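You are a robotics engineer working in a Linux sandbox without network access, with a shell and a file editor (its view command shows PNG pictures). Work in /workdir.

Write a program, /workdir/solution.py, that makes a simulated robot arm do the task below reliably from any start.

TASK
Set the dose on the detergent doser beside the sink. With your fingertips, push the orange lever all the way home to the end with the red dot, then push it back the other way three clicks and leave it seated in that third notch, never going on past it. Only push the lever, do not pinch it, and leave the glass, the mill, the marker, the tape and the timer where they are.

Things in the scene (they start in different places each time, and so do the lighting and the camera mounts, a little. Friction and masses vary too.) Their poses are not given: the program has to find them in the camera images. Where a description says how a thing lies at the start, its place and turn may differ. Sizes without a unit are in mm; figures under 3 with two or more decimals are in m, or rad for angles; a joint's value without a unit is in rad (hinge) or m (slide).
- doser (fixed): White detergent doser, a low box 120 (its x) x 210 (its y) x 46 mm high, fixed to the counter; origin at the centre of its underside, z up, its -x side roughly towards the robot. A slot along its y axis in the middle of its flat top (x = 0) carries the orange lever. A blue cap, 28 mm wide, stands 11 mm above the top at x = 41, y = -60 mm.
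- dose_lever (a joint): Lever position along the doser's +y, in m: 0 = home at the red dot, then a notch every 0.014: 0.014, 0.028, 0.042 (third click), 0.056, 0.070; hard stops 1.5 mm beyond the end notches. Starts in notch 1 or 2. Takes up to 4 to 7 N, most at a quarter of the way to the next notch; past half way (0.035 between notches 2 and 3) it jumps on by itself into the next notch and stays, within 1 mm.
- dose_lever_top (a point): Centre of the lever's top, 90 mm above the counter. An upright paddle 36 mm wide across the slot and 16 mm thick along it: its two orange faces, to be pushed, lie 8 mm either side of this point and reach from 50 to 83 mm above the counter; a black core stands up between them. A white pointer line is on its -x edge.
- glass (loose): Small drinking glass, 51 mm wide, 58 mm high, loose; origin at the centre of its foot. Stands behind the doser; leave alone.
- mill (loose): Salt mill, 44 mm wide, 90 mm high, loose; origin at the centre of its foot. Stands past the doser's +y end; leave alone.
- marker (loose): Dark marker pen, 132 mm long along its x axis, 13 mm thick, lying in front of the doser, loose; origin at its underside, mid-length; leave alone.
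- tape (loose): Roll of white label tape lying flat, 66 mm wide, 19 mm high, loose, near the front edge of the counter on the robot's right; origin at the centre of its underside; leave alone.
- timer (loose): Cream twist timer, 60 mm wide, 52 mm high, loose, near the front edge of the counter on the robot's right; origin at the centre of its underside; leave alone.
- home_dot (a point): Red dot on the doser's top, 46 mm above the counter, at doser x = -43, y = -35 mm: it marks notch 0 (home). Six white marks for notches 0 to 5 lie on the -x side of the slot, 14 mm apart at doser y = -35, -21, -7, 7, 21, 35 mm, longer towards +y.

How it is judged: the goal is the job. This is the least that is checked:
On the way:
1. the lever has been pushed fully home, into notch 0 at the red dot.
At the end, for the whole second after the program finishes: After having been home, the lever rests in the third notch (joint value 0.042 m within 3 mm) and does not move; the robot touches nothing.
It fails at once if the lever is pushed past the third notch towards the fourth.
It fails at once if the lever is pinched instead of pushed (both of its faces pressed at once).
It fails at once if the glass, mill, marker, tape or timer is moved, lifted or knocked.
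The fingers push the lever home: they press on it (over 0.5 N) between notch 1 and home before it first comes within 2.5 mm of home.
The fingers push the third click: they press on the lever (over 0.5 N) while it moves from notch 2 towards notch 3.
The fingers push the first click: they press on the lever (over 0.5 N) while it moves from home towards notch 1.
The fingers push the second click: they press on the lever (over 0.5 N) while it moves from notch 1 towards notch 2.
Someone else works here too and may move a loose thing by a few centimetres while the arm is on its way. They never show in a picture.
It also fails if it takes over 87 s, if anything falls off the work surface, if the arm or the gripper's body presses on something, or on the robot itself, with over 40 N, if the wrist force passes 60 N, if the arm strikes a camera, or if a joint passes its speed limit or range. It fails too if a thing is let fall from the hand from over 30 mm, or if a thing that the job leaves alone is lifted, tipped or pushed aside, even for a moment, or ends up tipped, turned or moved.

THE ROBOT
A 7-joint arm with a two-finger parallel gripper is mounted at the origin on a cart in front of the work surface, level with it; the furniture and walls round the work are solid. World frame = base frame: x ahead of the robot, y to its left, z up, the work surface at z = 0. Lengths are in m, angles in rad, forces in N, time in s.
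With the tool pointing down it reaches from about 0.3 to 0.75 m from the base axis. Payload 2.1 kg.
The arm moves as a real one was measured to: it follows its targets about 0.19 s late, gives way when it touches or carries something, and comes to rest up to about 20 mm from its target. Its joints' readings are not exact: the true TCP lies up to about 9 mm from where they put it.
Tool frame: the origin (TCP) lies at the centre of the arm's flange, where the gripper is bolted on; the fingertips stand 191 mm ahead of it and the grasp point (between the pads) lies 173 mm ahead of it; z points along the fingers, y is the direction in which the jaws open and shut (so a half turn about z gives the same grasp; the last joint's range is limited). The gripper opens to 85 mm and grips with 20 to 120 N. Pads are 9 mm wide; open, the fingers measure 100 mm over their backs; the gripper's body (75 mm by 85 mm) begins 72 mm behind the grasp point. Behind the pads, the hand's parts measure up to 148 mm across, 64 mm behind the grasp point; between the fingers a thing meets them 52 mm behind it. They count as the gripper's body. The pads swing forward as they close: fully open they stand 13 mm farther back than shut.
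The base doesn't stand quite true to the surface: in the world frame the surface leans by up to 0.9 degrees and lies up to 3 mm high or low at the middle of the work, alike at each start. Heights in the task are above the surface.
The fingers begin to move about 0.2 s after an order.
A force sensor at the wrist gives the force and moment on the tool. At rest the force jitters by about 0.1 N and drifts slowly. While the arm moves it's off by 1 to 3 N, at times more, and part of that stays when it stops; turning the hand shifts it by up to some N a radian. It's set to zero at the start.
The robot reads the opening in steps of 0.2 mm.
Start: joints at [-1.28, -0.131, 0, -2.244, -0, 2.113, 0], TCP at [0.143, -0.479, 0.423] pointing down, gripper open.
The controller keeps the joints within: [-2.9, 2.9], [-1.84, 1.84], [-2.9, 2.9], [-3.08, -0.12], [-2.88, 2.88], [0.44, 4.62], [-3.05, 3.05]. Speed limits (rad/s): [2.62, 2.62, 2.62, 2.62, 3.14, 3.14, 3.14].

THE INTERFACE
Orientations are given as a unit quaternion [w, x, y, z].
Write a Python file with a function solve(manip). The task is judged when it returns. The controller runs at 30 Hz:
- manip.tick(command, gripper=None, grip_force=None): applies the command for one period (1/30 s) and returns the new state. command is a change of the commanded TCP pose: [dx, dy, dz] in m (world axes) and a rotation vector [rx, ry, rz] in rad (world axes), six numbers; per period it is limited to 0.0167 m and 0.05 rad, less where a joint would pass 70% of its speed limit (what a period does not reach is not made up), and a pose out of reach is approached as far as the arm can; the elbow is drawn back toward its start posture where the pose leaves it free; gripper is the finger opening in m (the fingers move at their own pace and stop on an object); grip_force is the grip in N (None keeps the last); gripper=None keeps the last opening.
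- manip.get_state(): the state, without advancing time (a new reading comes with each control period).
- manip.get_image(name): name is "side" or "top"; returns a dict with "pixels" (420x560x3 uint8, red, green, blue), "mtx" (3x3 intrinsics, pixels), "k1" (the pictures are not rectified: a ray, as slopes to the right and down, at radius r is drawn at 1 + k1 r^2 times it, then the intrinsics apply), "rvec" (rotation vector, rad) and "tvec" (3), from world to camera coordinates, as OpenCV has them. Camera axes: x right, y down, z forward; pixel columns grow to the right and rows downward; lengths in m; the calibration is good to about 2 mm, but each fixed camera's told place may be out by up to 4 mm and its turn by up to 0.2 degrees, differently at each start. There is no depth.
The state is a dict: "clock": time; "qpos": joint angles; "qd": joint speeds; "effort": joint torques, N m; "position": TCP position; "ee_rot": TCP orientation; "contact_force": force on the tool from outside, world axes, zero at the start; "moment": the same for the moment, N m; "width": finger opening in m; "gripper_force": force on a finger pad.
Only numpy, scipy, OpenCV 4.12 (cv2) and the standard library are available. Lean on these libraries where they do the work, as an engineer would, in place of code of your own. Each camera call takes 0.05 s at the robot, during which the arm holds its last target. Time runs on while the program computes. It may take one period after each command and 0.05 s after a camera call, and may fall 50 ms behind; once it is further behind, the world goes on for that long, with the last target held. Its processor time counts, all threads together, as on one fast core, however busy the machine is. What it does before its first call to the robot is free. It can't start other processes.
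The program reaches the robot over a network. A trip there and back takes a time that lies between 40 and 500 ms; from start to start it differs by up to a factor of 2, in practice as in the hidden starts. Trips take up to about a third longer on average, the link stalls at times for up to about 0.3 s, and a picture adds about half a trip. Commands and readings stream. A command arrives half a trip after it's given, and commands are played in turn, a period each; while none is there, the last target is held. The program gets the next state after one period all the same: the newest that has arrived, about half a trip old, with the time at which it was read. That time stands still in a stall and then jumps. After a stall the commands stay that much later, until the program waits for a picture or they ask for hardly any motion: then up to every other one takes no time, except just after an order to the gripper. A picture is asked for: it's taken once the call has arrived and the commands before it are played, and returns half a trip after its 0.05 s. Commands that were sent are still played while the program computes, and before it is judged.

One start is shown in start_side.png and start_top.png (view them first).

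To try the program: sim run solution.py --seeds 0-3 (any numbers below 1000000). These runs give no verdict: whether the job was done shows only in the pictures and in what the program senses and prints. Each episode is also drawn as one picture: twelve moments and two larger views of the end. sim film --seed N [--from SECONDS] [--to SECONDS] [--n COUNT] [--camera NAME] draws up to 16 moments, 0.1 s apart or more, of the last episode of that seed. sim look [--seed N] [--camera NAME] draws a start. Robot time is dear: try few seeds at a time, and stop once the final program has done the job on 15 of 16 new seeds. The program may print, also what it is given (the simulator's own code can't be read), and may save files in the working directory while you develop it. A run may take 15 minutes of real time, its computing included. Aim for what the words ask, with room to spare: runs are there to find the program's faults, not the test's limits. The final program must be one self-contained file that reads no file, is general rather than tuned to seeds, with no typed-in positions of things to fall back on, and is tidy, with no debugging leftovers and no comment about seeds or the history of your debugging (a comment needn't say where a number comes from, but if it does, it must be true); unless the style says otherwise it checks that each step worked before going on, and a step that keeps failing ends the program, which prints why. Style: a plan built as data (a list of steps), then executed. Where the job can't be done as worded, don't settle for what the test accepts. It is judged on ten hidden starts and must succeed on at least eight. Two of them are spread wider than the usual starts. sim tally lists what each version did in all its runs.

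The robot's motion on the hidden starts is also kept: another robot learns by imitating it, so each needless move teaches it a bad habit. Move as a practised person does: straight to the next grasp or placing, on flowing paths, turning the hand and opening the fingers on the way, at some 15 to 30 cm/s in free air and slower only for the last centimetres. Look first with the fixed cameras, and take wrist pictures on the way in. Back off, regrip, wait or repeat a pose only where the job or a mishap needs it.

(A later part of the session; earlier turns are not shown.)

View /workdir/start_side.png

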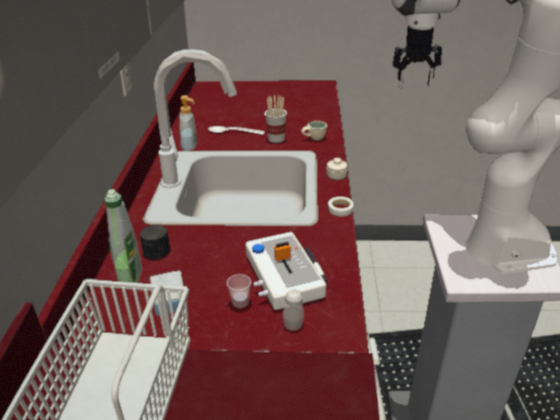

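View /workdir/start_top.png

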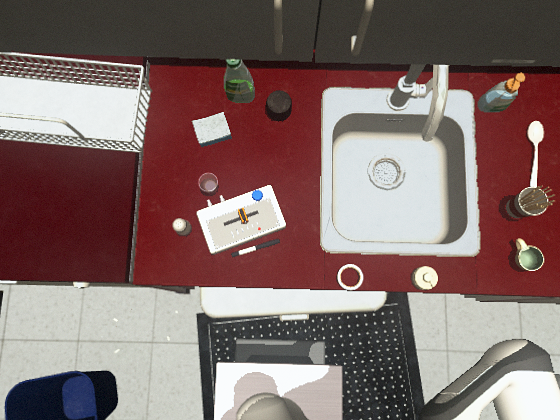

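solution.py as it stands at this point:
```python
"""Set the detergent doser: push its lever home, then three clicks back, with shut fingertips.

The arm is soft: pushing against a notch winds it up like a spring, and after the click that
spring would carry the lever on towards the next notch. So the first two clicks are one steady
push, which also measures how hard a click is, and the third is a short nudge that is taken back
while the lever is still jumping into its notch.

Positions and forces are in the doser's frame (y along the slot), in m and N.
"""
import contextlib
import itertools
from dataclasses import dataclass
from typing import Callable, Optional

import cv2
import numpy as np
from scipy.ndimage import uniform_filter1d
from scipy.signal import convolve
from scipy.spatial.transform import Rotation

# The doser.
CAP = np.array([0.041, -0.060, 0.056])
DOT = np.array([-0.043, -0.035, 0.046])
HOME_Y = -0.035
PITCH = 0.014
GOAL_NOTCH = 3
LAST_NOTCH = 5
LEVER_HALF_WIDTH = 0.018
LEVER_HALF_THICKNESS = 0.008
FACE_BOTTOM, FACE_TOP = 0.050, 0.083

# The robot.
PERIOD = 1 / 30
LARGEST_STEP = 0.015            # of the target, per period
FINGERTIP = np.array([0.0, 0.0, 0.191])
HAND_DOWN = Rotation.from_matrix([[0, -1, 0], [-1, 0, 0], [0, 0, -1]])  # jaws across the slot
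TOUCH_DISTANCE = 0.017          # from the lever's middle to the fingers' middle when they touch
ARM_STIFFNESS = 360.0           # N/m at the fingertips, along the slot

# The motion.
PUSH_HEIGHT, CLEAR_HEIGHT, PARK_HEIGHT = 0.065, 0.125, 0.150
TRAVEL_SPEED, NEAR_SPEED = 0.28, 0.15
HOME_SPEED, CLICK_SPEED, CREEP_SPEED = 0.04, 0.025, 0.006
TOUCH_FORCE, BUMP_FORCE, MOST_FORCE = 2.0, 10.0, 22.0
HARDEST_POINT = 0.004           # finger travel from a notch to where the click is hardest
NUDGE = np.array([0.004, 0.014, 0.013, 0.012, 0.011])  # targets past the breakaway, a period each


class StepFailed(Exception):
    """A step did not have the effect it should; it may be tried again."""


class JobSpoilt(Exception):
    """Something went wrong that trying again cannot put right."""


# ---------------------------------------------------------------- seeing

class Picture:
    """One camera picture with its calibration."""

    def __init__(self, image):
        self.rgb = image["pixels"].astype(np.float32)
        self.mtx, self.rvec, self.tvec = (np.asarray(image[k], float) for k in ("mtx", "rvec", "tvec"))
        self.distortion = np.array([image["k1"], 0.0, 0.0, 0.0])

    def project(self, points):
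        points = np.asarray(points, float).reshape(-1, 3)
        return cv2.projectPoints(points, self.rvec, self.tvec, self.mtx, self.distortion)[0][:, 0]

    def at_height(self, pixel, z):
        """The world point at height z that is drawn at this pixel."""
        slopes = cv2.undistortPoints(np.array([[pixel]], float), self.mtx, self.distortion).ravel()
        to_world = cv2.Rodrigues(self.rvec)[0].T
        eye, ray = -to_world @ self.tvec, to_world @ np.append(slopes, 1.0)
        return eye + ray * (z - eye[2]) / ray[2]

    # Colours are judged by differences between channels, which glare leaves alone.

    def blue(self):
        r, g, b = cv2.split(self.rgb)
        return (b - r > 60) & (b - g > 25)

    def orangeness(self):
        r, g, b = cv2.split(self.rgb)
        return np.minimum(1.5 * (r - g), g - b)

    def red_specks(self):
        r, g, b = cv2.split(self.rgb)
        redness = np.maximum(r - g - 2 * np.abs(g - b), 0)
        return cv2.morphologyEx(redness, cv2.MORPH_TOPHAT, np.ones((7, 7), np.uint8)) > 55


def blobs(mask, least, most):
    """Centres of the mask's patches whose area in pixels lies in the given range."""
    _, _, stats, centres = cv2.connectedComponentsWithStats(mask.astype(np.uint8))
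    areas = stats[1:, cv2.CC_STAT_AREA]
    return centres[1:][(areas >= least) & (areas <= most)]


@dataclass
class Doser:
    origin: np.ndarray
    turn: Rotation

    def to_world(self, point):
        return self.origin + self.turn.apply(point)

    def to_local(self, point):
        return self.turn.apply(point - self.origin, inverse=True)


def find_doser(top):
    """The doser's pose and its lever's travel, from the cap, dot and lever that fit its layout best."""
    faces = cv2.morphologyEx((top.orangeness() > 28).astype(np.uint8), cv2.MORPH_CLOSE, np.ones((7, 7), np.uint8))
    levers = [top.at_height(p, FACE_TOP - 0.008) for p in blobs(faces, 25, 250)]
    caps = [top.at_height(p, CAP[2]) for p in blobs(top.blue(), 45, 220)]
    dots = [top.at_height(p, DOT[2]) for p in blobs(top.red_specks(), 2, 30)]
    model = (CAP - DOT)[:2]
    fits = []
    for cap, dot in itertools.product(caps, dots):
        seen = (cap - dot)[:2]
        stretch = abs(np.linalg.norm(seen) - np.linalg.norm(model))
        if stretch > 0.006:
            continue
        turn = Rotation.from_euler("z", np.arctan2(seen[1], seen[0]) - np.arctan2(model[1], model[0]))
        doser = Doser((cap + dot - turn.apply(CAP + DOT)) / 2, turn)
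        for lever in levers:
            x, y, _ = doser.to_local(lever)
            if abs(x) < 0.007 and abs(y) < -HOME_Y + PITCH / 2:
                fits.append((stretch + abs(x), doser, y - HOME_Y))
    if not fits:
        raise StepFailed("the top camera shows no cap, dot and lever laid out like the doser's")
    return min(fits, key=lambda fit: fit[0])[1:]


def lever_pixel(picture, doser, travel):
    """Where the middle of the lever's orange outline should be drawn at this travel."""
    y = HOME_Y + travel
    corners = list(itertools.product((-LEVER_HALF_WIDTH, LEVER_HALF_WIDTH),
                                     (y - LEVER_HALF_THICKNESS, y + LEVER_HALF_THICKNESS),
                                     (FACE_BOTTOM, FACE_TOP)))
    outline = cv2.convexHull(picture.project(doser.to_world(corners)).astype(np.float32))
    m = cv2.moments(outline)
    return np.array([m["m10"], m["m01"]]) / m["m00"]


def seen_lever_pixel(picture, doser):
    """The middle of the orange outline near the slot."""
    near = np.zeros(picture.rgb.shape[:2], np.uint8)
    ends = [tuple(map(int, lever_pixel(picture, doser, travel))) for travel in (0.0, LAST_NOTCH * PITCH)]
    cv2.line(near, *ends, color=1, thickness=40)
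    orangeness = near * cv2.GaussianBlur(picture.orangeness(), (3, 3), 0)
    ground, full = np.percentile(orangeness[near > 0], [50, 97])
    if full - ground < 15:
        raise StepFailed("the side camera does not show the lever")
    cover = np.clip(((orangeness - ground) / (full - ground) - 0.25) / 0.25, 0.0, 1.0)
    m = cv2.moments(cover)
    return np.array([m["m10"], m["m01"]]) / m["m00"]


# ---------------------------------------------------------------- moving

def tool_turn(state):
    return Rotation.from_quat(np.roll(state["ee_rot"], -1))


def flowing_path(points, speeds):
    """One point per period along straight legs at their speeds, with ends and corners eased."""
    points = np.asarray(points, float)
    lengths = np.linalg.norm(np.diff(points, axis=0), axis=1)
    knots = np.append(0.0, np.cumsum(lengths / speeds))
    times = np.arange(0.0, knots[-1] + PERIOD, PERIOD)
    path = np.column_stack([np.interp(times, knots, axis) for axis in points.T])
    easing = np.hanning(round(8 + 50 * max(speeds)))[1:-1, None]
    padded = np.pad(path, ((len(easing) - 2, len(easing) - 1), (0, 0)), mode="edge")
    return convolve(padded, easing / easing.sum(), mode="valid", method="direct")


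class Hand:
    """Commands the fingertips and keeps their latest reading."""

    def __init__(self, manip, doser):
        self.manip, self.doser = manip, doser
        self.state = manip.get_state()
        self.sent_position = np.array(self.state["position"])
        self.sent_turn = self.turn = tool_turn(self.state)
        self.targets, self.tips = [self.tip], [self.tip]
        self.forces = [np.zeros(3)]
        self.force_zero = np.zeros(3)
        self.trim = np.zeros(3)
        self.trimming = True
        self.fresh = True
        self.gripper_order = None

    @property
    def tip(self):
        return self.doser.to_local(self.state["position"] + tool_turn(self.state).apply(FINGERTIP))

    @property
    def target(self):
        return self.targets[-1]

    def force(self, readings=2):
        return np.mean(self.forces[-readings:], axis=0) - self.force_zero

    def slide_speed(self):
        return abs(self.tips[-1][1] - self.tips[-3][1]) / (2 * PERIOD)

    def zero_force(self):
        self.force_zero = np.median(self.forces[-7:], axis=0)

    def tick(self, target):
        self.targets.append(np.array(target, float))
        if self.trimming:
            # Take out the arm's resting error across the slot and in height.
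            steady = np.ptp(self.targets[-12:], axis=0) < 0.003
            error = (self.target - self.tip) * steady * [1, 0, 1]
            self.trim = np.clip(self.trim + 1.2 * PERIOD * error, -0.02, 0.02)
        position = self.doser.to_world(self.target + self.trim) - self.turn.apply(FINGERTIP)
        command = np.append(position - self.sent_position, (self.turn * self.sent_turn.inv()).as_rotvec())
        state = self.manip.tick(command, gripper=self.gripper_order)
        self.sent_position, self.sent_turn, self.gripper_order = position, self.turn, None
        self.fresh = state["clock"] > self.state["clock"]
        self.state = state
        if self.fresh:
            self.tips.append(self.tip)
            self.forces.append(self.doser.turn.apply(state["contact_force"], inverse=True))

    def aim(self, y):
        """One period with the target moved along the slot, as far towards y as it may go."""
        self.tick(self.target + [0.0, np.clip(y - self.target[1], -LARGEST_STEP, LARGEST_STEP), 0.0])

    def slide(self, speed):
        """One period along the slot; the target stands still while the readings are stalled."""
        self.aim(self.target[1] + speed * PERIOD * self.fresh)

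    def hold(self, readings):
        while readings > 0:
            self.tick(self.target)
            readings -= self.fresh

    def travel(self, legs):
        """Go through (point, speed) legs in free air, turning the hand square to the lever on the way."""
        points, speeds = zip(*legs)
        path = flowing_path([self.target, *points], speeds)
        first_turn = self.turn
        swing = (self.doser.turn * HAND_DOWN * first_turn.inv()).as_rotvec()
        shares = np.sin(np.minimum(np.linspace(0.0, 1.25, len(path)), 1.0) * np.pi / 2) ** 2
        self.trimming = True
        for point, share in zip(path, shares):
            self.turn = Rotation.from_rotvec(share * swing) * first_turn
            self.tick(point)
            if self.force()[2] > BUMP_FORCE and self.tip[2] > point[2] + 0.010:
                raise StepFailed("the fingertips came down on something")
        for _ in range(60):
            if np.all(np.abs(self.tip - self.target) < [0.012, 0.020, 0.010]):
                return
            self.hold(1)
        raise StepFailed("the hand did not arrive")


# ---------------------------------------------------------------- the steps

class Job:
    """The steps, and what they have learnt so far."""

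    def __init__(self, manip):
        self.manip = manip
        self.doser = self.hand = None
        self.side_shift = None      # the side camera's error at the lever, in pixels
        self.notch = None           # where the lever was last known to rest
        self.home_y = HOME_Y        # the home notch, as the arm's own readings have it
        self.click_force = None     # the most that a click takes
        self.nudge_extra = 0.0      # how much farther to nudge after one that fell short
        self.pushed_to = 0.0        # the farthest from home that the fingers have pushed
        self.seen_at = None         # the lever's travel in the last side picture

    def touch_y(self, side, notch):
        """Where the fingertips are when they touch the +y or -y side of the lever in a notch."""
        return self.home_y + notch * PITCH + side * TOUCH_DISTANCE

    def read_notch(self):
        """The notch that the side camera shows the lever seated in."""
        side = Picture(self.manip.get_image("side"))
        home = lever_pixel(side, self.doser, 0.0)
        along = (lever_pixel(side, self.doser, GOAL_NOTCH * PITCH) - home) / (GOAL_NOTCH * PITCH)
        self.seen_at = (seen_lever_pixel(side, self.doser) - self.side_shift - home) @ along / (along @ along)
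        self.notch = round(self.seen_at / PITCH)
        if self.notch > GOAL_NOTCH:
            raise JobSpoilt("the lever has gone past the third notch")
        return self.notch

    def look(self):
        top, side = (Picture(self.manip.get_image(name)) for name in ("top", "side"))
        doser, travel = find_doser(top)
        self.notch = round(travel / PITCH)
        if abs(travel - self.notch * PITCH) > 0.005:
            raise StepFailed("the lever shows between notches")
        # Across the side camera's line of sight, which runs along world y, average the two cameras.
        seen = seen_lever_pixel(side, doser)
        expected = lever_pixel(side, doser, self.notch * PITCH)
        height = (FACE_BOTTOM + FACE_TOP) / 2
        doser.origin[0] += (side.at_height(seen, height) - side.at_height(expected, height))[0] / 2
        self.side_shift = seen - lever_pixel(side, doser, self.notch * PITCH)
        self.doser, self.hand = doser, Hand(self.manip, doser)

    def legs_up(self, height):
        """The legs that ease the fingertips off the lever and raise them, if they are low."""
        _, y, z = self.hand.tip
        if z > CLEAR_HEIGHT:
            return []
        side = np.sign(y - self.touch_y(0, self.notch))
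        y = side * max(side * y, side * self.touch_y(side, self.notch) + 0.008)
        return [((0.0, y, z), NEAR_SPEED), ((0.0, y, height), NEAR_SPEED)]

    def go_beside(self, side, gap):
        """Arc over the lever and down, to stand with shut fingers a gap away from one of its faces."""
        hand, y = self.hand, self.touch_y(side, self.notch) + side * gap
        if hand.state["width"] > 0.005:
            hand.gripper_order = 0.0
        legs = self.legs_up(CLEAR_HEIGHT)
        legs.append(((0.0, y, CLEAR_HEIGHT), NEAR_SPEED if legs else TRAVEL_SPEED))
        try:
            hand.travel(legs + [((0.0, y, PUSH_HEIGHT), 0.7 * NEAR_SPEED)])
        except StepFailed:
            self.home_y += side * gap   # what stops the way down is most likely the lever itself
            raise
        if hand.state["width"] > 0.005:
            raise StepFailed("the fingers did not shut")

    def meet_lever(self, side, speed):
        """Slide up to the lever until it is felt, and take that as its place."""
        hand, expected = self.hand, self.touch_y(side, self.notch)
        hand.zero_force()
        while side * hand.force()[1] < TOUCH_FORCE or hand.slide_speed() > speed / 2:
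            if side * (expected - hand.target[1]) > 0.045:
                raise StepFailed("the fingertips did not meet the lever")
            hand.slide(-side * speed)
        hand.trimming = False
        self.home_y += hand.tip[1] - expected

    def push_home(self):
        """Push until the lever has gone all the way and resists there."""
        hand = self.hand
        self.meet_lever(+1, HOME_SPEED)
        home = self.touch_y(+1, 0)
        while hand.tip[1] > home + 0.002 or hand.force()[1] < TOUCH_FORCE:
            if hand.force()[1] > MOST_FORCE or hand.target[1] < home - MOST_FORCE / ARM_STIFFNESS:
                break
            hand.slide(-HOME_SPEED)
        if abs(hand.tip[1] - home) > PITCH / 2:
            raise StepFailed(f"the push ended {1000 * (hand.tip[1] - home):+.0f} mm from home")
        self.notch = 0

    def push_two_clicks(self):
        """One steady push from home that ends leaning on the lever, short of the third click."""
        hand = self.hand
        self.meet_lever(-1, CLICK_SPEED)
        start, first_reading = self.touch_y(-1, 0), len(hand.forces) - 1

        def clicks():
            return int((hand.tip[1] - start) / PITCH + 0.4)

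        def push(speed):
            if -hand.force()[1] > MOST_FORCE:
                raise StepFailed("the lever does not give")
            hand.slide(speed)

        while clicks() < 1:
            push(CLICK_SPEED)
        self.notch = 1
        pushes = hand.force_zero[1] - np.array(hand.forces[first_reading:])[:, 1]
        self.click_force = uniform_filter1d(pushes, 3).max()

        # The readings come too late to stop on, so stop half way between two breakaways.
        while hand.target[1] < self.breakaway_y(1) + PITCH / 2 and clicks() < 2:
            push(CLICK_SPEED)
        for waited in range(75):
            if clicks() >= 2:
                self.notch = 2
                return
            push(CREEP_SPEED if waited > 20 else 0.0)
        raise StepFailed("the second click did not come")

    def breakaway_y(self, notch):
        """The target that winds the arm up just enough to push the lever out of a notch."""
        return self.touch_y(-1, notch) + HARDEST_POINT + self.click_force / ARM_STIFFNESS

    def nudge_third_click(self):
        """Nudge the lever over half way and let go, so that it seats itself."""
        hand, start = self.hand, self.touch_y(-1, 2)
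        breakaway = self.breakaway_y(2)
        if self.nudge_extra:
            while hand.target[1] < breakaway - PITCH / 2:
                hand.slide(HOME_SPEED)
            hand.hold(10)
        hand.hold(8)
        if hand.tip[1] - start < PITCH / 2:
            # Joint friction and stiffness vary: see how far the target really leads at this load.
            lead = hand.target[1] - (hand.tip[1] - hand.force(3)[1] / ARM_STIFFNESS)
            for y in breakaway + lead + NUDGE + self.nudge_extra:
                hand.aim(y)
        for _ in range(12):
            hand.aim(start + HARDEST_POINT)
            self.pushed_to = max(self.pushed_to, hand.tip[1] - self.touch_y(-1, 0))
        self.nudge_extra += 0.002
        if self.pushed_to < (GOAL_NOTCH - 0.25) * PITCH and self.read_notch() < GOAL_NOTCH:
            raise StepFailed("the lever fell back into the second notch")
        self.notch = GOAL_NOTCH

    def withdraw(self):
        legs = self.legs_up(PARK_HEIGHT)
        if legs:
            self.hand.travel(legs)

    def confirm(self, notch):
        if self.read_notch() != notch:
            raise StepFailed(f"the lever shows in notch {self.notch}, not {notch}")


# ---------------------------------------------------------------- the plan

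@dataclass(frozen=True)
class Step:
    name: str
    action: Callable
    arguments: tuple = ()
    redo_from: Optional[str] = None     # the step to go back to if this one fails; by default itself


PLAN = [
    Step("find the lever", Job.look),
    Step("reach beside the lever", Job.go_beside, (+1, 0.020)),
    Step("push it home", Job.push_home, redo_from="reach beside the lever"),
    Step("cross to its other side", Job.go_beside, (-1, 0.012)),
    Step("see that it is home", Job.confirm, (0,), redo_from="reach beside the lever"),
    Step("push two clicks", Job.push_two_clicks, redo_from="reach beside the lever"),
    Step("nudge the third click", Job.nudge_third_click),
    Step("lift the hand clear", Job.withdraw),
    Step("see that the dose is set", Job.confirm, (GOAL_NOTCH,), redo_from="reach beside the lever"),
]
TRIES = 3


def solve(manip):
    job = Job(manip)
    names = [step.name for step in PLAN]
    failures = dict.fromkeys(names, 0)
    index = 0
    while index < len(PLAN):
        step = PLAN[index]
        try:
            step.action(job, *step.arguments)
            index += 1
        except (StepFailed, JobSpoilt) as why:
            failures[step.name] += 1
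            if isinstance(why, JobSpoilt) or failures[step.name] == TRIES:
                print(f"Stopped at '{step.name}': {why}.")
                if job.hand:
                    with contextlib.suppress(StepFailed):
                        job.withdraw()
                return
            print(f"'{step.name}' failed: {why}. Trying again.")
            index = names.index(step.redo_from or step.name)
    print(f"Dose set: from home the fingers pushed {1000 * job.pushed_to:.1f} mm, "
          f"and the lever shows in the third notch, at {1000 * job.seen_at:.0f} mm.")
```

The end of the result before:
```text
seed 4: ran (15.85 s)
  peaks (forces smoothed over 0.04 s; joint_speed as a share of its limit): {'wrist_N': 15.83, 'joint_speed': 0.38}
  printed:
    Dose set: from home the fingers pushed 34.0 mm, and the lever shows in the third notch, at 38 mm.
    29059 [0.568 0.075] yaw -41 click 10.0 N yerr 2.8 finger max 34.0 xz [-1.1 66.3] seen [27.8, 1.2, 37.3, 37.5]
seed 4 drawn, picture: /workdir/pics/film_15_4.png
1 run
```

```bash
cd /workdir; python3 - <<'E'
s=open('solution.py').read()
def rep(a,b):
    global s
    assert s.count(a)==1,a
    s=s.replace(a,b)
a=s.index("    def nudge_third_click");b=s.index("    def withdraw")
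s=s[:a]+'''    def nudge_third_click(self):
        """Nudge the lever over half way and let go, so that it seats itself."""
        hand, start, breakaway = self.hand, self.touch_y(-1, 2), self.breakaway_y(2)
        first_reading = len(hand.tips)

        def in_second_notch():
            return hand.tip[1] - start < 0.35 * PITCH

        def lean_to(y):
            while hand.target[1] < y:
                hand.slide(HOME_SPEED)
            hand.hold(15)

        if self.nudge_extra:
            # After a short nudge the lever has fallen back, or friction holds it half way.
            # A light push seats it from there; only if it has fallen back, wind up again.
            lean_to(start + PITCH + HARDEST_POINT + self.nudge_extra)
            if in_second_notch():
                lean_to(breakaway - PITCH / 2)
        else:
            hand.hold(8)
        if in_second_notch():
            # Joint friction and stiffness vary: see how far the target really leads at this load.
            lead = hand.target[1] - (hand.tip[1] - hand.force(3)[1] / ARM_STIFFNESS)
            for y in breakaway + lead + NUDGE + self.nudge_extra:
                hand.aim(y)
        last_reading = len(hand.tips) + 12
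        while len(hand.tips) < last_reading:
            hand.aim(start + HARDEST_POINT)
        self.pushed_to = max(tip[1] for tip in hand.tips[first_reading:]) - self.touch_y(-1, 0)
        if self.pushed_to < (GOAL_NOTCH - 0.33) * PITCH:
            self.nudge_extra += 0.002
            raise StepFailed("the fingers stopped short of the third notch")
        self.notch, self.nudge_extra = GOAL_NOTCH, 0.0

'''+s[b:]
a=s.index("    def read_notch");b=s.index("    def look")
s=s[:a]+s[b:]
a=s.index("    def confirm");b=s.index("\n\n# ---------------------------------------------------------------- the plan")
s=s[:a]+'''    def confirm(self, notch):
        """Check with the side camera that the lever is seated in this notch."""
        side = Picture(self.manip.get_image("side"))
        home = lever_pixel(side, self.doser, 0.0)
        along = (lever_pixel(side, self.doser, GOAL_NOTCH * PITCH) - home) / (GOAL_NOTCH * PITCH)
        self.seen_at = (seen_lever_pixel(side, self.doser) - self.side_shift - home) @ along / (along @ along)
        self.notch = round(self.seen_at / PITCH)
        if self.notch > GOAL_NOTCH:
            raise JobSpoilt("the lever has gone past the third notch")
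        if abs(self.seen_at - notch * PITCH) > 0.004:
            raise StepFailed(f"the lever shows at {1000 * self.seen_at:.0f} mm, not in notch {notch}")
'''+s[b:]
open('solution.py','w').write(s)
E
sh mk.sh; (cat dbg.py; echo "NUDGE=NUDGE-0.0055") > weak.py; sim run weak.py --seeds 4-5
```

```text
seed 4: ran (18.22 s)
  peaks (forces smoothed over 0.04 s; joint_speed as a share of its limit): {'wrist_N': 15.83, 'joint_speed': 0.38}
  printed:
    'nudge the third click' failed: the fingers stopped short of the third notch. Trying again.
    'nudge the third click' failed: the fingers stopped short of the third notch. Trying again.
    Dose set: from home the fingers pushed 39.6 mm, and the lever shows in the third notch, at 43 mm.
    29059 [0.568 0.075] yaw -41 click 10.0 N yerr 2.8 finger max 39.6 xz [-1.1 66.3] seen [27.8, 1.2, 43.4]
seed 5: ran (16.64 s)
  peaks (forces smoothed over 0.04 s; joint_speed as a share of its limit): {'wrist_N': 14.86, 'joint_speed': 0.35}
  printed:
    'nudge the third click' failed: the fingers stopped short of the third notch. Trying again.
    Dose set: from home the fingers pushed 37.4 mm, and the lever shows in the third notch, at 43 mm.
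    72110 [0.548 0.072] yaw -26 click 12.2 N yerr 1.1 finger max 37.4 xz [-1.5 66.4] seen [27.8, 1.8, 43.0]
seed 4 drawn, picture: /workdir/pics/film_17_4.png
seed 5 drawn, picture: /workdir/pics/film_17_5.png
2 run
```

```bash
cd /workdir; sim run solution.py --seeds 200-207 | grep -v drawn
```

```bash
cd /workdir; sed -n 50,420p solution.py
```

```text
seed 200: ran (14.7 s)
  peaks (forces smoothed over 0.04 s; joint_speed as a share of its limit): {'wrist_N': 13.68, 'joint_speed': 0.3}
  printed:
    Dose set: from home the fingers pushed 42.4 mm, and the lever shows in the third notch, at 44 mm.
seed 201: ran (14.43 s)
  peaks (forces smoothed over 0.04 s; joint_speed as a share of its limit): {'wrist_N': 16.83, 'joint_speed': 0.28}
  printed:
    Dose set: from home the fingers pushed 43.2 mm, and the lever shows in the third notch, at 44 mm.
seed 202: ran (15.32 s)
  peaks (forces smoothed over 0.04 s; joint_speed as a share of its limit): {'wrist_N': 17.42, 'joint_speed': 0.27}
  printed:
    Dose set: from home the fingers pushed 42.4 mm, and the lever shows in the third notch, at 44 mm.
seed 203: ran (15.32 s)
  peaks (forces smoothed over 0.04 s; joint_speed as a share of its limit): {'wrist_N': 14.71, 'joint_speed': 0.26}
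  printed:
    Dose set: from home the fingers pushed 42.0 mm, and the lever shows in the third notch, at 41 mm.
seed 204: ran (15.45 s)
  peaks (forces smoothed over 0.04 s; joint_speed as a share of its limit): {'wrist_N': 15.91, 'joint_speed': 0.36}
  printed:
    Dose set: from home the fingers pushed 40.7 mm, and the lever shows in the third notch, at 41 mm.
seed 205: ran (15.56 s)
  peaks (forces smoothed over 0.04 s; joint_speed as a share of its limit): {'wrist_N': 15.15, 'joint_speed': 0.3}
  printed:
    Dose set: from home the fingers pushed 42.0 mm, and the lever shows in the third notch, at 42 mm.
seed 206: ran (14.5 s)
  peaks (forces smoothed over 0.04 s; joint_speed as a share of its limit): {'wrist_N': 15.02, 'joint_speed': 0.34}
  printed:
    Dose set: from home the fingers pushed 41.1 mm, and the lever shows in the third notch, at 42 mm.
seed 207: ran (15.0 s)
  peaks (forces smoothed over 0.04 s; joint_speed as a share of its limit): {'wrist_N': 13.54, 'joint_speed': 0.34}
  printed:
    Dose set: from home the fingers pushed 42.0 mm, and the lever shows in the third notch, at 43 mm.
8 run
```

```text
    """A step did not have the effect it should; it may be tried again."""


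class JobSpoilt(Exception):
    """Something went wrong that trying again cannot put right."""


# ---------------------------------------------------------------- seeing

class Picture:
    """One camera picture with its calibration."""

    def __init__(self, image):
        self.rgb = image["pixels"].astype(np.float32)
        self.mtx, self.rvec, self.tvec = (np.asarray(image[k], float) for k in ("mtx", "rvec", "tvec"))
        self.distortion = np.array([image["k1"], 0.0, 0.0, 0.0])

    def project(self, points):
        points = np.asarray(points, float).reshape(-1, 3)
        return cv2.projectPoints(points, self.rvec, self.tvec, self.mtx, self.distortion)[0][:, 0]

    def at_height(self, pixel, z):
        """The world point at height z that is drawn at this pixel."""
        slopes = cv2.undistortPoints(np.array([[pixel]], float), self.mtx, self.distortion).ravel()
        to_world = cv2.Rodrigues(self.rvec)[0].T
        eye, ray = -to_world @ self.tvec, to_world @ np.append(slopes, 1.0)
        return eye + ray * (z - eye[2]) / ray[2]

    # Colours are judged by differences between channels, which glare leaves alone.

    def blue(self):
        r, g, b = cv2.split(self.rgb)
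        return (b - r > 60) & (b - g > 25)

    def orangeness(self):
        r, g, b = cv2.split(self.rgb)
        return np.minimum(1.5 * (r - g), g - b)

    def red_specks(self):
        r, g, b = cv2.split(self.rgb)
        redness = np.maximum(r - g - 2 * np.abs(g - b), 0)
        return cv2.morphologyEx(redness, cv2.MORPH_TOPHAT, np.ones((7, 7), np.uint8)) > 55


def blobs(mask, least, most):
    """Centres of the mask's patches whose area in pixels lies in the given range."""
    _, _, stats, centres = cv2.connectedComponentsWithStats(mask.astype(np.uint8))
    areas = stats[1:, cv2.CC_STAT_AREA]
    return centres[1:][(areas >= least) & (areas <= most)]


@dataclass
class Doser:
    origin: np.ndarray
    turn: Rotation

    def to_world(self, point):
        return self.origin + self.turn.apply(point)

    def to_local(self, point):
        return self.turn.apply(point - self.origin, inverse=True)


def find_doser(top):
    """The doser's pose and its lever's travel, from the cap, dot and lever that fit its layout best."""
    faces = cv2.morphologyEx((top.orangeness() > 28).astype(np.uint8), cv2.MORPH_CLOSE, np.ones((7, 7), np.uint8))
    levers = [top.at_height(p, FACE_TOP - 0.008) for p in blobs(faces, 25, 250)]
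    caps = [top.at_height(p, CAP[2]) for p in blobs(top.blue(), 45, 220)]
    dots = [top.at_height(p, DOT[2]) for p in blobs(top.red_specks(), 2, 30)]
    model = (CAP - DOT)[:2]
    fits = []
    for cap, dot in itertools.product(caps, dots):
        seen = (cap - dot)[:2]
        stretch = abs(np.linalg.norm(seen) - np.linalg.norm(model))
        if stretch > 0.006:
            continue
        turn = Rotation.from_euler("z", np.arctan2(seen[1], seen[0]) - np.arctan2(model[1], model[0]))
        doser = Doser((cap + dot - turn.apply(CAP + DOT)) / 2, turn)
        for lever in levers:
            x, y, _ = doser.to_local(lever)
            if abs(x) < 0.007 and abs(y) < -HOME_Y + PITCH / 2:
                fits.append((stretch + abs(x), doser, y - HOME_Y))
    if not fits:
        raise StepFailed("the top camera shows no cap, dot and lever laid out like the doser's")
    return min(fits, key=lambda fit: fit[0])[1:]


def lever_pixel(picture, doser, travel):
    """Where the middle of the lever's orange outline should be drawn at this travel."""
    y = HOME_Y + travel
    corners = list(itertools.product((-LEVER_HALF_WIDTH, LEVER_HALF_WIDTH),
                                     (y - LEVER_HALF_THICKNESS, y + LEVER_HALF_THICKNESS),
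                                     (FACE_BOTTOM, FACE_TOP)))
    outline = cv2.convexHull(picture.project(doser.to_world(corners)).astype(np.float32))
    m = cv2.moments(outline)
    return np.array([m["m10"], m["m01"]]) / m["m00"]


def seen_lever_pixel(picture, doser):
    """The middle of the orange outline near the slot."""
    near = np.zeros(picture.rgb.shape[:2], np.uint8)
    ends = [tuple(map(int, lever_pixel(picture, doser, travel))) for travel in (0.0, LAST_NOTCH * PITCH)]
    cv2.line(near, *ends, color=1, thickness=40)
    orangeness = near * cv2.GaussianBlur(picture.orangeness(), (3, 3), 0)
    ground, full = np.percentile(orangeness[near > 0], [50, 97])
    if full - ground < 15:
        raise StepFailed("the side camera does not show the lever")
    cover = np.clip(((orangeness - ground) / (full - ground) - 0.25) / 0.25, 0.0, 1.0)
    m = cv2.moments(cover)
    return np.array([m["m10"], m["m01"]]) / m["m00"]


# ---------------------------------------------------------------- moving

def tool_turn(state):
    return Rotation.from_quat(np.roll(state["ee_rot"], -1))


def flowing_path(points, speeds):
    """One point per period along straight legs at their speeds, with ends and corners eased."""
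    points = np.asarray(points, float)
    lengths = np.linalg.norm(np.diff(points, axis=0), axis=1)
    knots = np.append(0.0, np.cumsum(lengths / speeds))
    times = np.arange(0.0, knots[-1] + PERIOD, PERIOD)
    path = np.column_stack([np.interp(times, knots, axis) for axis in points.T])
    easing = np.hanning(round(8 + 50 * max(speeds)))[1:-1, None]
    padded = np.pad(path, ((len(easing) - 2, len(easing) - 1), (0, 0)), mode="edge")
    return convolve(padded, easing / easing.sum(), mode="valid", method="direct")


class Hand:
    """Commands the fingertips and keeps their latest reading."""

    def __init__(self, manip, doser):
        self.manip, self.doser = manip, doser
        self.state = manip.get_state()
        self.sent_position = np.array(self.state["position"])
        self.sent_turn = self.turn = tool_turn(self.state)
        self.targets, self.tips = [self.tip], [self.tip]
        self.forces = [np.zeros(3)]
        self.force_zero = np.zeros(3)
        self.trim = np.zeros(3)
        self.trimming = True
        self.fresh = True
        self.gripper_order = None

    @property
    def tip(self):
        return self.doser.to_local(self.state["position"] + tool_turn(self.state).apply(FINGERTIP))

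    @property
    def target(self):
        return self.targets[-1]

    def force(self, readings=2):
        return np.mean(self.forces[-readings:], axis=0) - self.force_zero

    def slide_speed(self):
        return abs(self.tips[-1][1] - self.tips[-3][1]) / (2 * PERIOD)

    def zero_force(self):
        self.force_zero = np.median(self.forces[-7:], axis=0)

    def tick(self, target):
        self.targets.append(np.array(target, float))
        if self.trimming:
            # Take out the arm's resting error across the slot and in height.
            steady = np.ptp(self.targets[-12:], axis=0) < 0.003
            error = (self.target - self.tip) * steady * [1, 0, 1]
            self.trim = np.clip(self.trim + 1.2 * PERIOD * error, -0.02, 0.02)
        position = self.doser.to_world(self.target + self.trim) - self.turn.apply(FINGERTIP)
        command = np.append(position - self.sent_position, (self.turn * self.sent_turn.inv()).as_rotvec())
        state = self.manip.tick(command, gripper=self.gripper_order)
        self.sent_position, self.sent_turn, self.gripper_order = position, self.turn, None
        self.fresh = state["clock"] > self.state["clock"]
        self.state = state
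        if self.fresh:
            self.tips.append(self.tip)
            self.forces.append(self.doser.turn.apply(state["contact_force"], inverse=True))

    def aim(self, y):
        """One period with the target moved along the slot, as far towards y as it may go."""
        self.tick(self.target + [0.0, np.clip(y - self.target[1], -LARGEST_STEP, LARGEST_STEP), 0.0])

    def slide(self, speed):
        """One period along the slot; the target stands still while the readings are stalled."""
        self.aim(self.target[1] + speed * PERIOD * self.fresh)

    def hold(self, readings):
        while readings > 0:
            self.tick(self.target)
            readings -= self.fresh

    def travel(self, legs):
        """Go through (point, speed) legs in free air, turning the hand square to the lever on the way."""
        points, speeds = zip(*legs)
        path = flowing_path([self.target, *points], speeds)
        first_turn = self.turn
        swing = (self.doser.turn * HAND_DOWN * first_turn.inv()).as_rotvec()
        shares = np.sin(np.minimum(np.linspace(0.0, 1.25, len(path)), 1.0) * np.pi / 2) ** 2
        self.trimming = True
        for point, share in zip(path, shares):
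            self.turn = Rotation.from_rotvec(share * swing) * first_turn
            self.tick(point)
            if self.force()[2] > BUMP_FORCE and self.tip[2] > point[2] + 0.010:
                raise StepFailed("the fingertips came down on something")
        for _ in range(60):
            if np.all(np.abs(self.tip - self.target) < [0.012, 0.020, 0.010]):
                return
            self.hold(1)
        raise StepFailed("the hand did not arrive")


# ---------------------------------------------------------------- the steps

class Job:
    """The steps, and what they have learnt so far."""

    def __init__(self, manip):
        self.manip = manip
        self.doser = self.hand = None
        self.side_shift = None      # the side camera's error at the lever, in pixels
        self.notch = None           # where the lever was last known to rest
        self.home_y = HOME_Y        # the home notch, as the arm's own readings have it
        self.click_force = None     # the most that a click takes
        self.nudge_extra = 0.0      # how much farther to nudge after one that fell short
        self.pushed_to = 0.0        # the farthest from home that the fingers have pushed
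        self.seen_at = None         # the lever's travel in the last side picture

    def touch_y(self, side, notch):
        """Where the fingertips are when they touch the +y or -y side of the lever in a notch."""
        return self.home_y + notch * PITCH + side * TOUCH_DISTANCE

    def look(self):
        top, side = (Picture(self.manip.get_image(name)) for name in ("top", "side"))
        doser, travel = find_doser(top)
        self.notch = round(travel / PITCH)
        if abs(travel - self.notch * PITCH) > 0.005:
            raise StepFailed("the lever shows between notches")
        # Across the side camera's line of sight, which runs along world y, average the two cameras.
        seen = seen_lever_pixel(side, doser)
        expected = lever_pixel(side, doser, self.notch * PITCH)
        height = (FACE_BOTTOM + FACE_TOP) / 2
        doser.origin[0] += (side.at_height(seen, height) - side.at_height(expected, height))[0] / 2
        self.side_shift = seen - lever_pixel(side, doser, self.notch * PITCH)
        self.doser, self.hand = doser, Hand(self.manip, doser)

    def legs_up(self, height):
        """The legs that ease the fingertips off the lever and raise them, if they are low."""
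        _, y, z = self.hand.tip
        if z > CLEAR_HEIGHT:
            return []
        side = np.sign(y - self.touch_y(0, self.notch))
        y = side * max(side * y, side * self.touch_y(side, self.notch) + 0.008)
        return [((0.0, y, z), NEAR_SPEED), ((0.0, y, height), NEAR_SPEED)]

    def go_beside(self, side, gap):
        """Arc over the lever and down, to stand with shut fingers a gap away from one of its faces."""
        hand, y = self.hand, self.touch_y(side, self.notch) + side * gap
        if hand.state["width"] > 0.005:
            hand.gripper_order = 0.0
        legs = self.legs_up(CLEAR_HEIGHT)
        legs.append(((0.0, y, CLEAR_HEIGHT), NEAR_SPEED if legs else TRAVEL_SPEED))
        try:
            hand.travel(legs + [((0.0, y, PUSH_HEIGHT), 0.7 * NEAR_SPEED)])
        except StepFailed:
            self.home_y += side * gap   # what stops the way down is most likely the lever itself
            raise
        if hand.state["width"] > 0.005:
            raise StepFailed("the fingers did not shut")

    def meet_lever(self, side, speed):
        """Slide up to the lever until it is felt, and take that as its place."""
        hand, expected = self.hand, self.touch_y(side, self.notch)
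        hand.zero_force()
        while side * hand.force()[1] < TOUCH_FORCE or hand.slide_speed() > speed / 2:
            if side * (expected - hand.target[1]) > 0.045:
                raise StepFailed("the fingertips did not meet the lever")
            hand.slide(-side * speed)
        hand.trimming = False
        self.home_y += hand.tip[1] - expected

    def push_home(self):
        """Push until the lever has gone all the way and resists there."""
        hand = self.hand
        self.meet_lever(+1, HOME_SPEED)
        home = self.touch_y(+1, 0)
        while hand.tip[1] > home + 0.002 or hand.force()[1] < TOUCH_FORCE:
            if hand.force()[1] > MOST_FORCE or hand.target[1] < home - MOST_FORCE / ARM_STIFFNESS:
                break
            hand.slide(-HOME_SPEED)
        if abs(hand.tip[1] - home) > PITCH / 2:
            raise StepFailed(f"the push ended {1000 * (hand.tip[1] - home):+.0f} mm from home")
        self.notch = 0

    def push_two_clicks(self):
        """One steady push from home that ends leaning on the lever, short of the third click."""
        hand = self.hand
        self.meet_lever(-1, CLICK_SPEED)
        start, first_reading = self.touch_y(-1, 0), len(hand.forces) - 1

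        def clicks():
            return int((hand.tip[1] - start) / PITCH + 0.4)

        def push(speed):
            if -hand.force()[1] > MOST_FORCE:
                raise StepFailed("the lever does not give")
            hand.slide(speed)

        while clicks() < 1:
            push(CLICK_SPEED)
        self.notch = 1
        pushes = hand.force_zero[1] - np.array(hand.forces[first_reading:])[:, 1]
        self.click_force = uniform_filter1d(pushes, 3).max()

        # The readings come too late to stop on, so stop half way between two breakaways.
        while hand.target[1] < self.breakaway_y(1) + PITCH / 2 and clicks() < 2:
            push(CLICK_SPEED)
        for waited in range(75):
            if clicks() >= 2:
                self.notch = 2
                return
            push(CREEP_SPEED if waited > 20 else 0.0)
        raise StepFailed("the second click did not come")

    def breakaway_y(self, notch):
        """The target that winds the arm up just enough to push the lever out of a notch."""
        return self.touch_y(-1, notch) + HARDEST_POINT + self.click_force / ARM_STIFFNESS

    def nudge_third_click(self):
        """Nudge the lever over half way and let go, so that it seats itself."""
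        hand, start, breakaway = self.hand, self.touch_y(-1, 2), self.breakaway_y(2)
        first_reading = len(hand.tips)

        def in_second_notch():
            return hand.tip[1] - start < 0.35 * PITCH

        def lean_to(y):
            while hand.target[1] < y:
                hand.slide(HOME_SPEED)
            hand.hold(15)

        if self.nudge_extra:
            # After a short nudge the lever has fallen back, or friction holds it half way.
            # A light push seats it from there; only if it has fallen back, wind up again.
            lean_to(start + PITCH + HARDEST_POINT + self.nudge_extra)
            if in_second_notch():
                lean_to(breakaway - PITCH / 2)
        else:
            hand.hold(8)
        if in_second_notch():
            # Joint friction and stiffness vary: see how far the target really leads at this load.
            lead = hand.target[1] - (hand.tip[1] - hand.force(3)[1] / ARM_STIFFNESS)
            for y in breakaway + lead + NUDGE + self.nudge_extra:
                hand.aim(y)
        last_reading = len(hand.tips) + 12
        while len(hand.tips) < last_reading:
            hand.aim(start + HARDEST_POINT)
        self.pushed_to = max(tip[1] for tip in hand.tips[first_reading:]) - self.touch_y(-1, 0)
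        if self.pushed_to < (GOAL_NOTCH - 0.33) * PITCH:
            self.nudge_extra += 0.002
            raise StepFailed("the fingers stopped short of the third notch")
        self.notch, self.nudge_extra = GOAL_NOTCH, 0.0

    def withdraw(self):
        legs = self.legs_up(PARK_HEIGHT)
        if legs:
            self.hand.travel(legs)

    def confirm(self, notch):
        """Check with the side camera that the lever is seated in this notch."""
```

```bash
cd /workdir; sim run solution.py --seeds 208-215 | grep -v drawn; sim tally; python3 - <<'E'
import cv2,glob,numpy as np
T=[cv2.imread(glob.glob(f'pics/film_*_{s}.png')[0])[830:1050,790:1010] for s in range(200,216)]
cv2.imwrite('pics/z.png',cv2.resize(np.vstack([np.hstack(T[i:i+4]) for i in range(0,16,4)]),None,fx=1.6,fy=1.6,interpolation=cv2.INTER_CUBIC))
E
```

View /workdir/pics/z.png

```text
seed 208: ran (15.07 s)
  peaks (forces smoothed over 0.04 s; joint_speed as a share of its limit): {'wrist_N': 16.21, 'joint_speed': 0.23}
  printed:
    Dose set: from home the fingers pushed 41.6 mm, and the lever shows in the third notch, at 42 mm.
seed 209: ran (16.07 s)
  peaks (forces smoothed over 0.04 s; joint_speed as a share of its limit): {'wrist_N': 17.44, 'joint_speed': 0.39}
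  printed:
    Dose set: from home the fingers pushed 41.0 mm, and the lever shows in the third notch, at 43 mm.
seed 210: ran (14.75 s)
  peaks (forces smoothed over 0.04 s; joint_speed as a share of its limit): {'wrist_N': 18.81, 'joint_speed': 0.31}
  printed:
    Dose set: from home the fingers pushed 42.5 mm, and the lever shows in the third notch, at 44 mm.
seed 211: ran (14.47 s)
  peaks (forces smoothed over 0.04 s; joint_speed as a share of its limit): {'wrist_N': 14.92, 'joint_speed': 0.29}
  printed:
    Dose set: from home the fingers pushed 41.8 mm, and the lever shows in the third notch, at 42 mm.
seed 212: ran (14.99 s)
  peaks (forces smoothed over 0.04 s; joint_speed as a share of its limit): {'wrist_N': 17.17, 'joint_speed': 0.27}
  printed:
    Dose set: from home the fingers pushed 42.1 mm, and the lever shows in the third notch, at 44 mm.
seed 213: ran (14.95 s)
  peaks (forces smoothed over 0.04 s; joint_speed as a share of its limit): {'wrist_N': 15.44, 'joint_speed': 0.28}
  printed:
    Dose set: from home the fingers pushed 43.5 mm, and the lever shows in the third notch, at 43 mm.
seed 214: ran (38.73 s)
  peaks (forces smoothed over 0.04 s; joint_speed as a share of its limit): {'wrist_N': 14.07, 'joint_speed': 0.26}
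  printed:
    'see that the dose is set' failed: the lever shows at 35 mm, not in notch 3. Trying again.
    'see that the dose is set' failed: the lever shows at 35 mm, not in notch 3. Trying again.
    Stopped at 'see that the dose is set': the lever shows at 35 mm, not in notch 3.
seed 215: ran (15.77 s)
  peaks (forces smoothed over 0.04 s; joint_speed as a share of its limit): {'wrist_N': 13.54, 'joint_speed': 0.29}
  printed:
    Dose set: from home the fingers pushed 39.6 mm, and the lever shows in the third notch, at 42 mm.
8 run
version 1, probe.py: 4 runs, on seeds 0-3; peak wrist force 0 N, highest fall 0 mm, largest shift of a thing to be left alone 0 mm
version 2, exp1.py: 1 runs, on seeds 0; peak wrist force 14 N, highest fall 0 mm, largest shift of a thing to be left alone 0 mm
version 3, exp2.py: 1 runs, on seeds 1; peak wrist force 7 N, highest fall 0 mm, largest shift of a thing to be left alone 0 mm
version 4, dbg.py: 4 runs, on seeds 0-3; peak wrist force 16 N, highest fall 0 mm, largest shift of a thing to be left alone 0 mm
version 5, dbg.py: 4 runs, on seeds 116,125,127,137; peak wrist force 17 N, highest fall 0 mm, largest shift of a thing to be left alone 0 mm
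version 6, weak.py: 1 runs, on seeds 4; peak wrist force 16 N, highest fall 0 mm, largest shift of a thing to be left alone 0 mm
version 7, weak.py: 2 runs, on seeds 4-5; peak wrist force 16 N, highest fall 0 mm, largest shift of a thing to be left alone 0 mm
version 8, solution.py as it stands: 16 runs, on seeds 200-215; peak wrist force 19 N, highest fall 0 mm, largest shift of a thing to be left alone 0 mm
```

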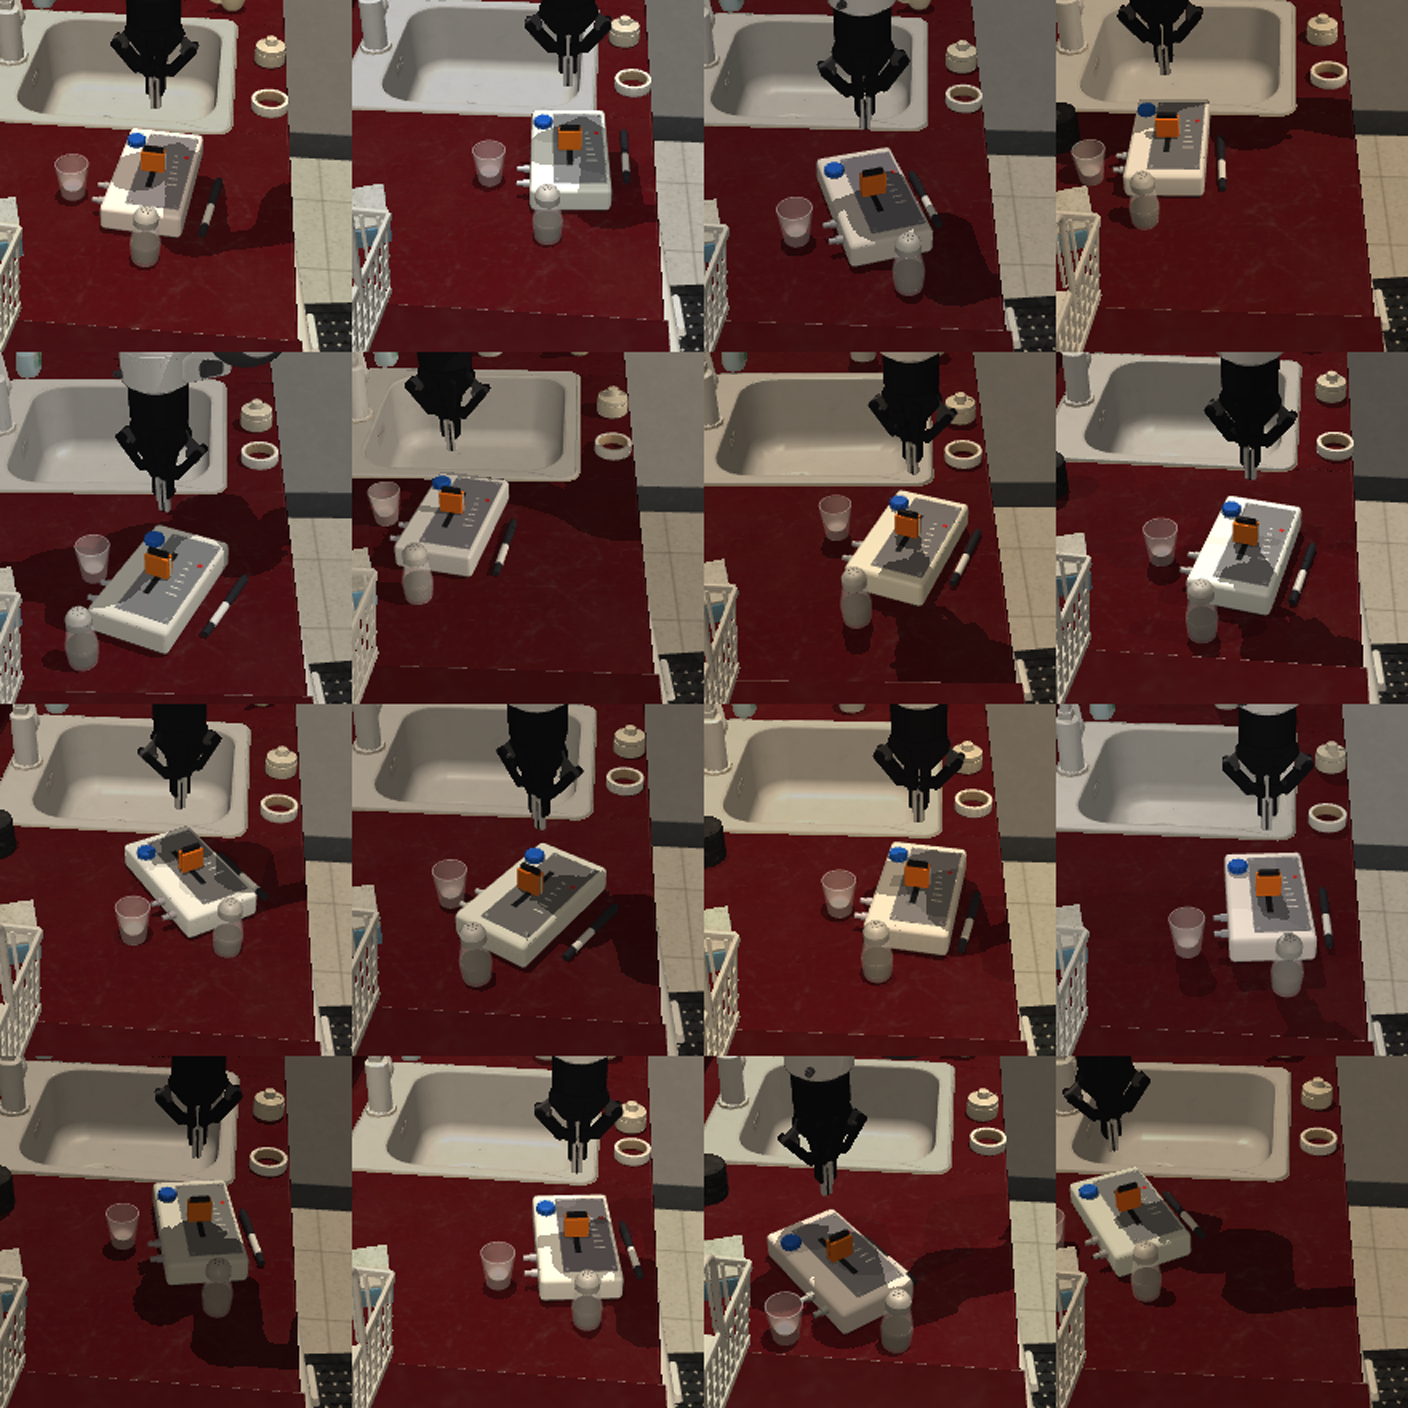

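```bash
cd /workdir; p=$(sim film --seed 214 --from 0 --to 38.6 --n 4 --camera side | sed 's/.*: //' | tail -1); echo $p; cp $p pics/f214.png; python3 - <<'E'
import cv2,glob,numpy as np
T=[cv2.imread(glob.glob(f'pics/film_*_{s}.png')[0])[y:y+100,x:x+110] for s,y,x in ((214,910,822),(208,890,858))]
cv2.imwrite('pics/z.png',cv2.resize(np.hstack(T),None,fx=8,fy=8,interpolation=cv2.INTER_CUBIC))
E
rm -f dbg.py weak.py
```

View /workdir/pics/z.png

View /workdir/pics/f214.png

```text
/workdir/pics/part_0_214.png
```

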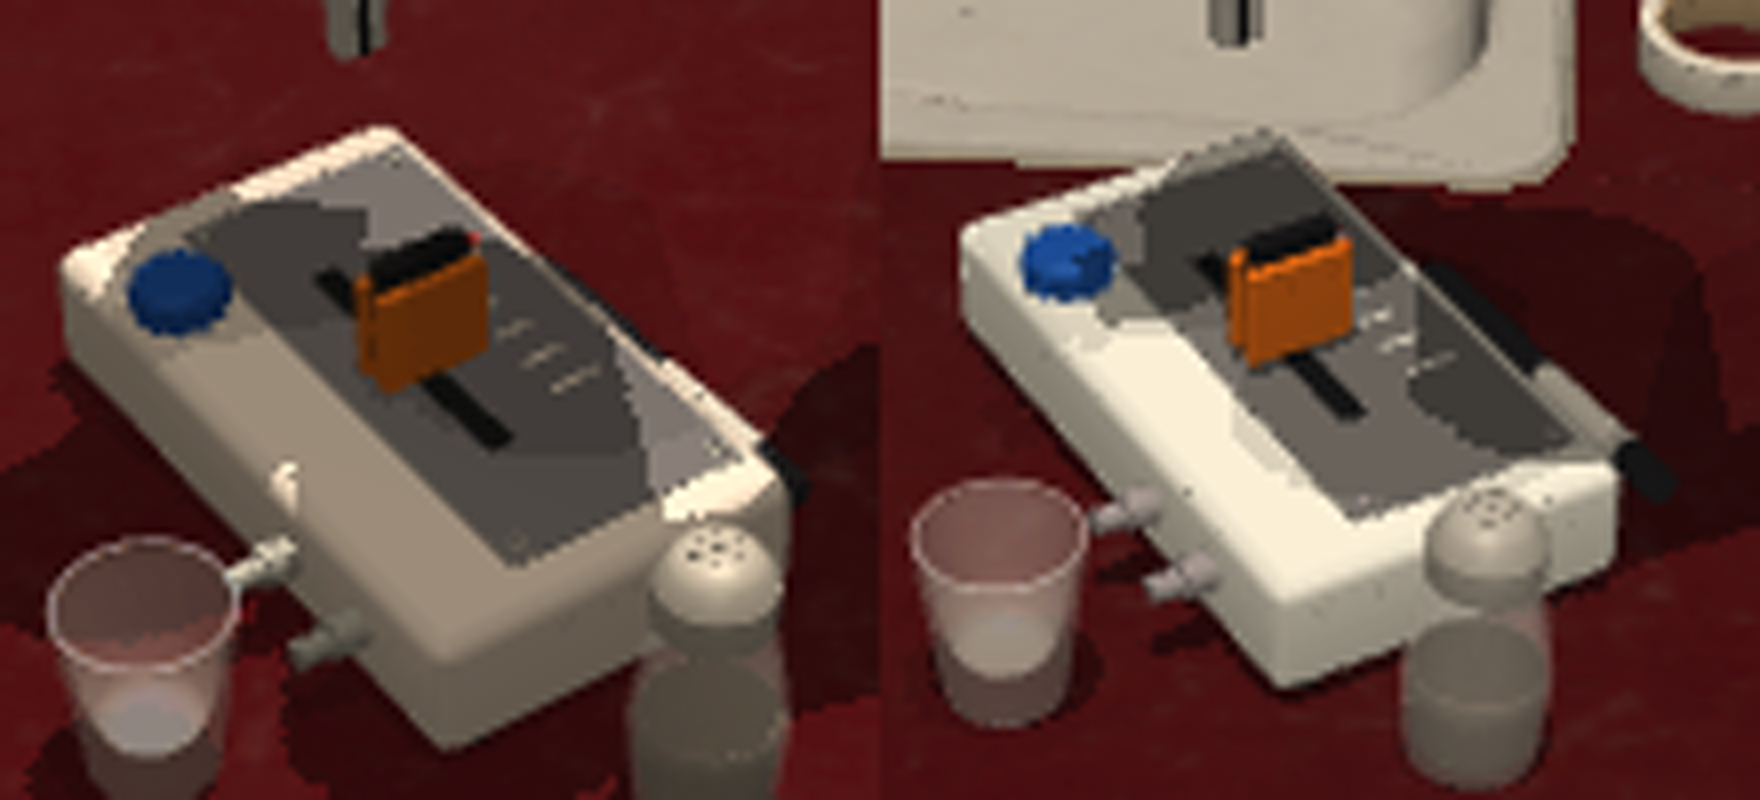

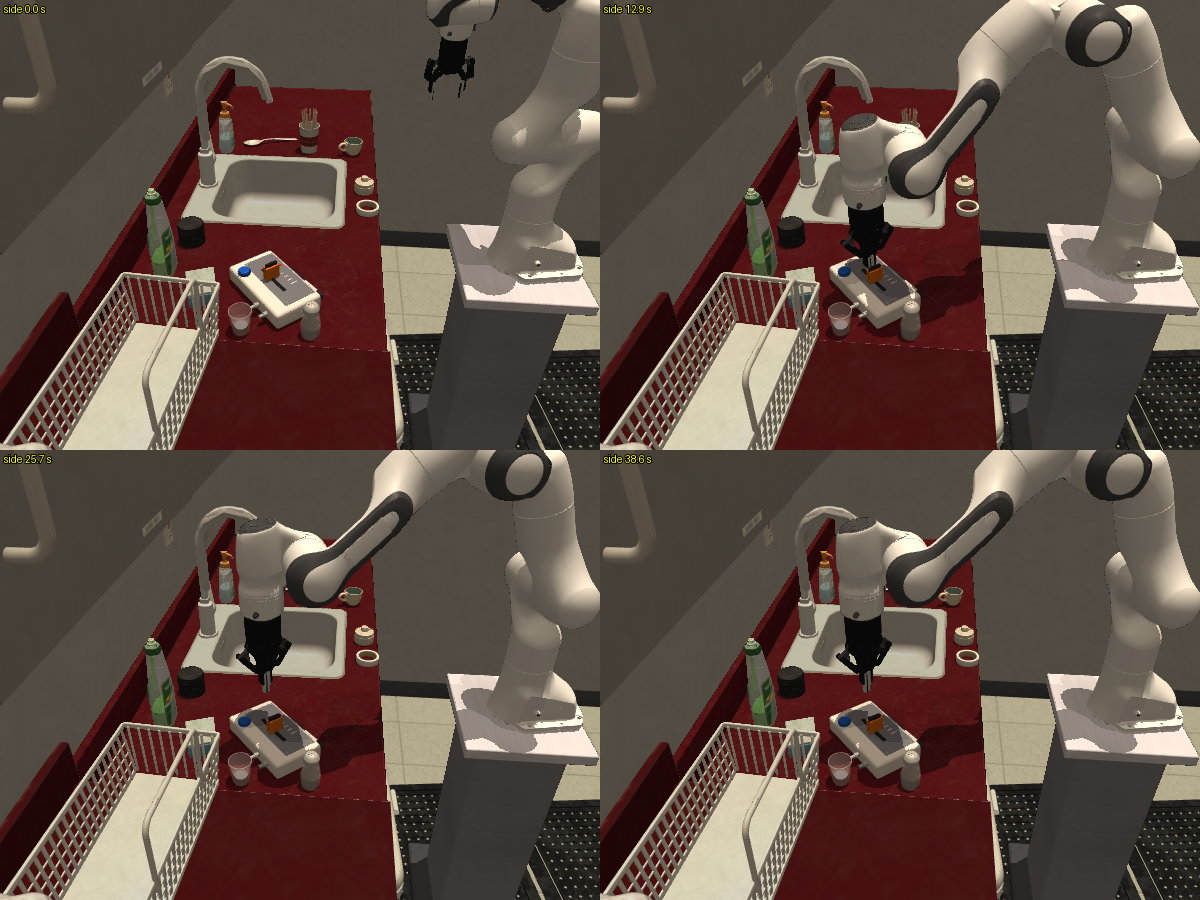

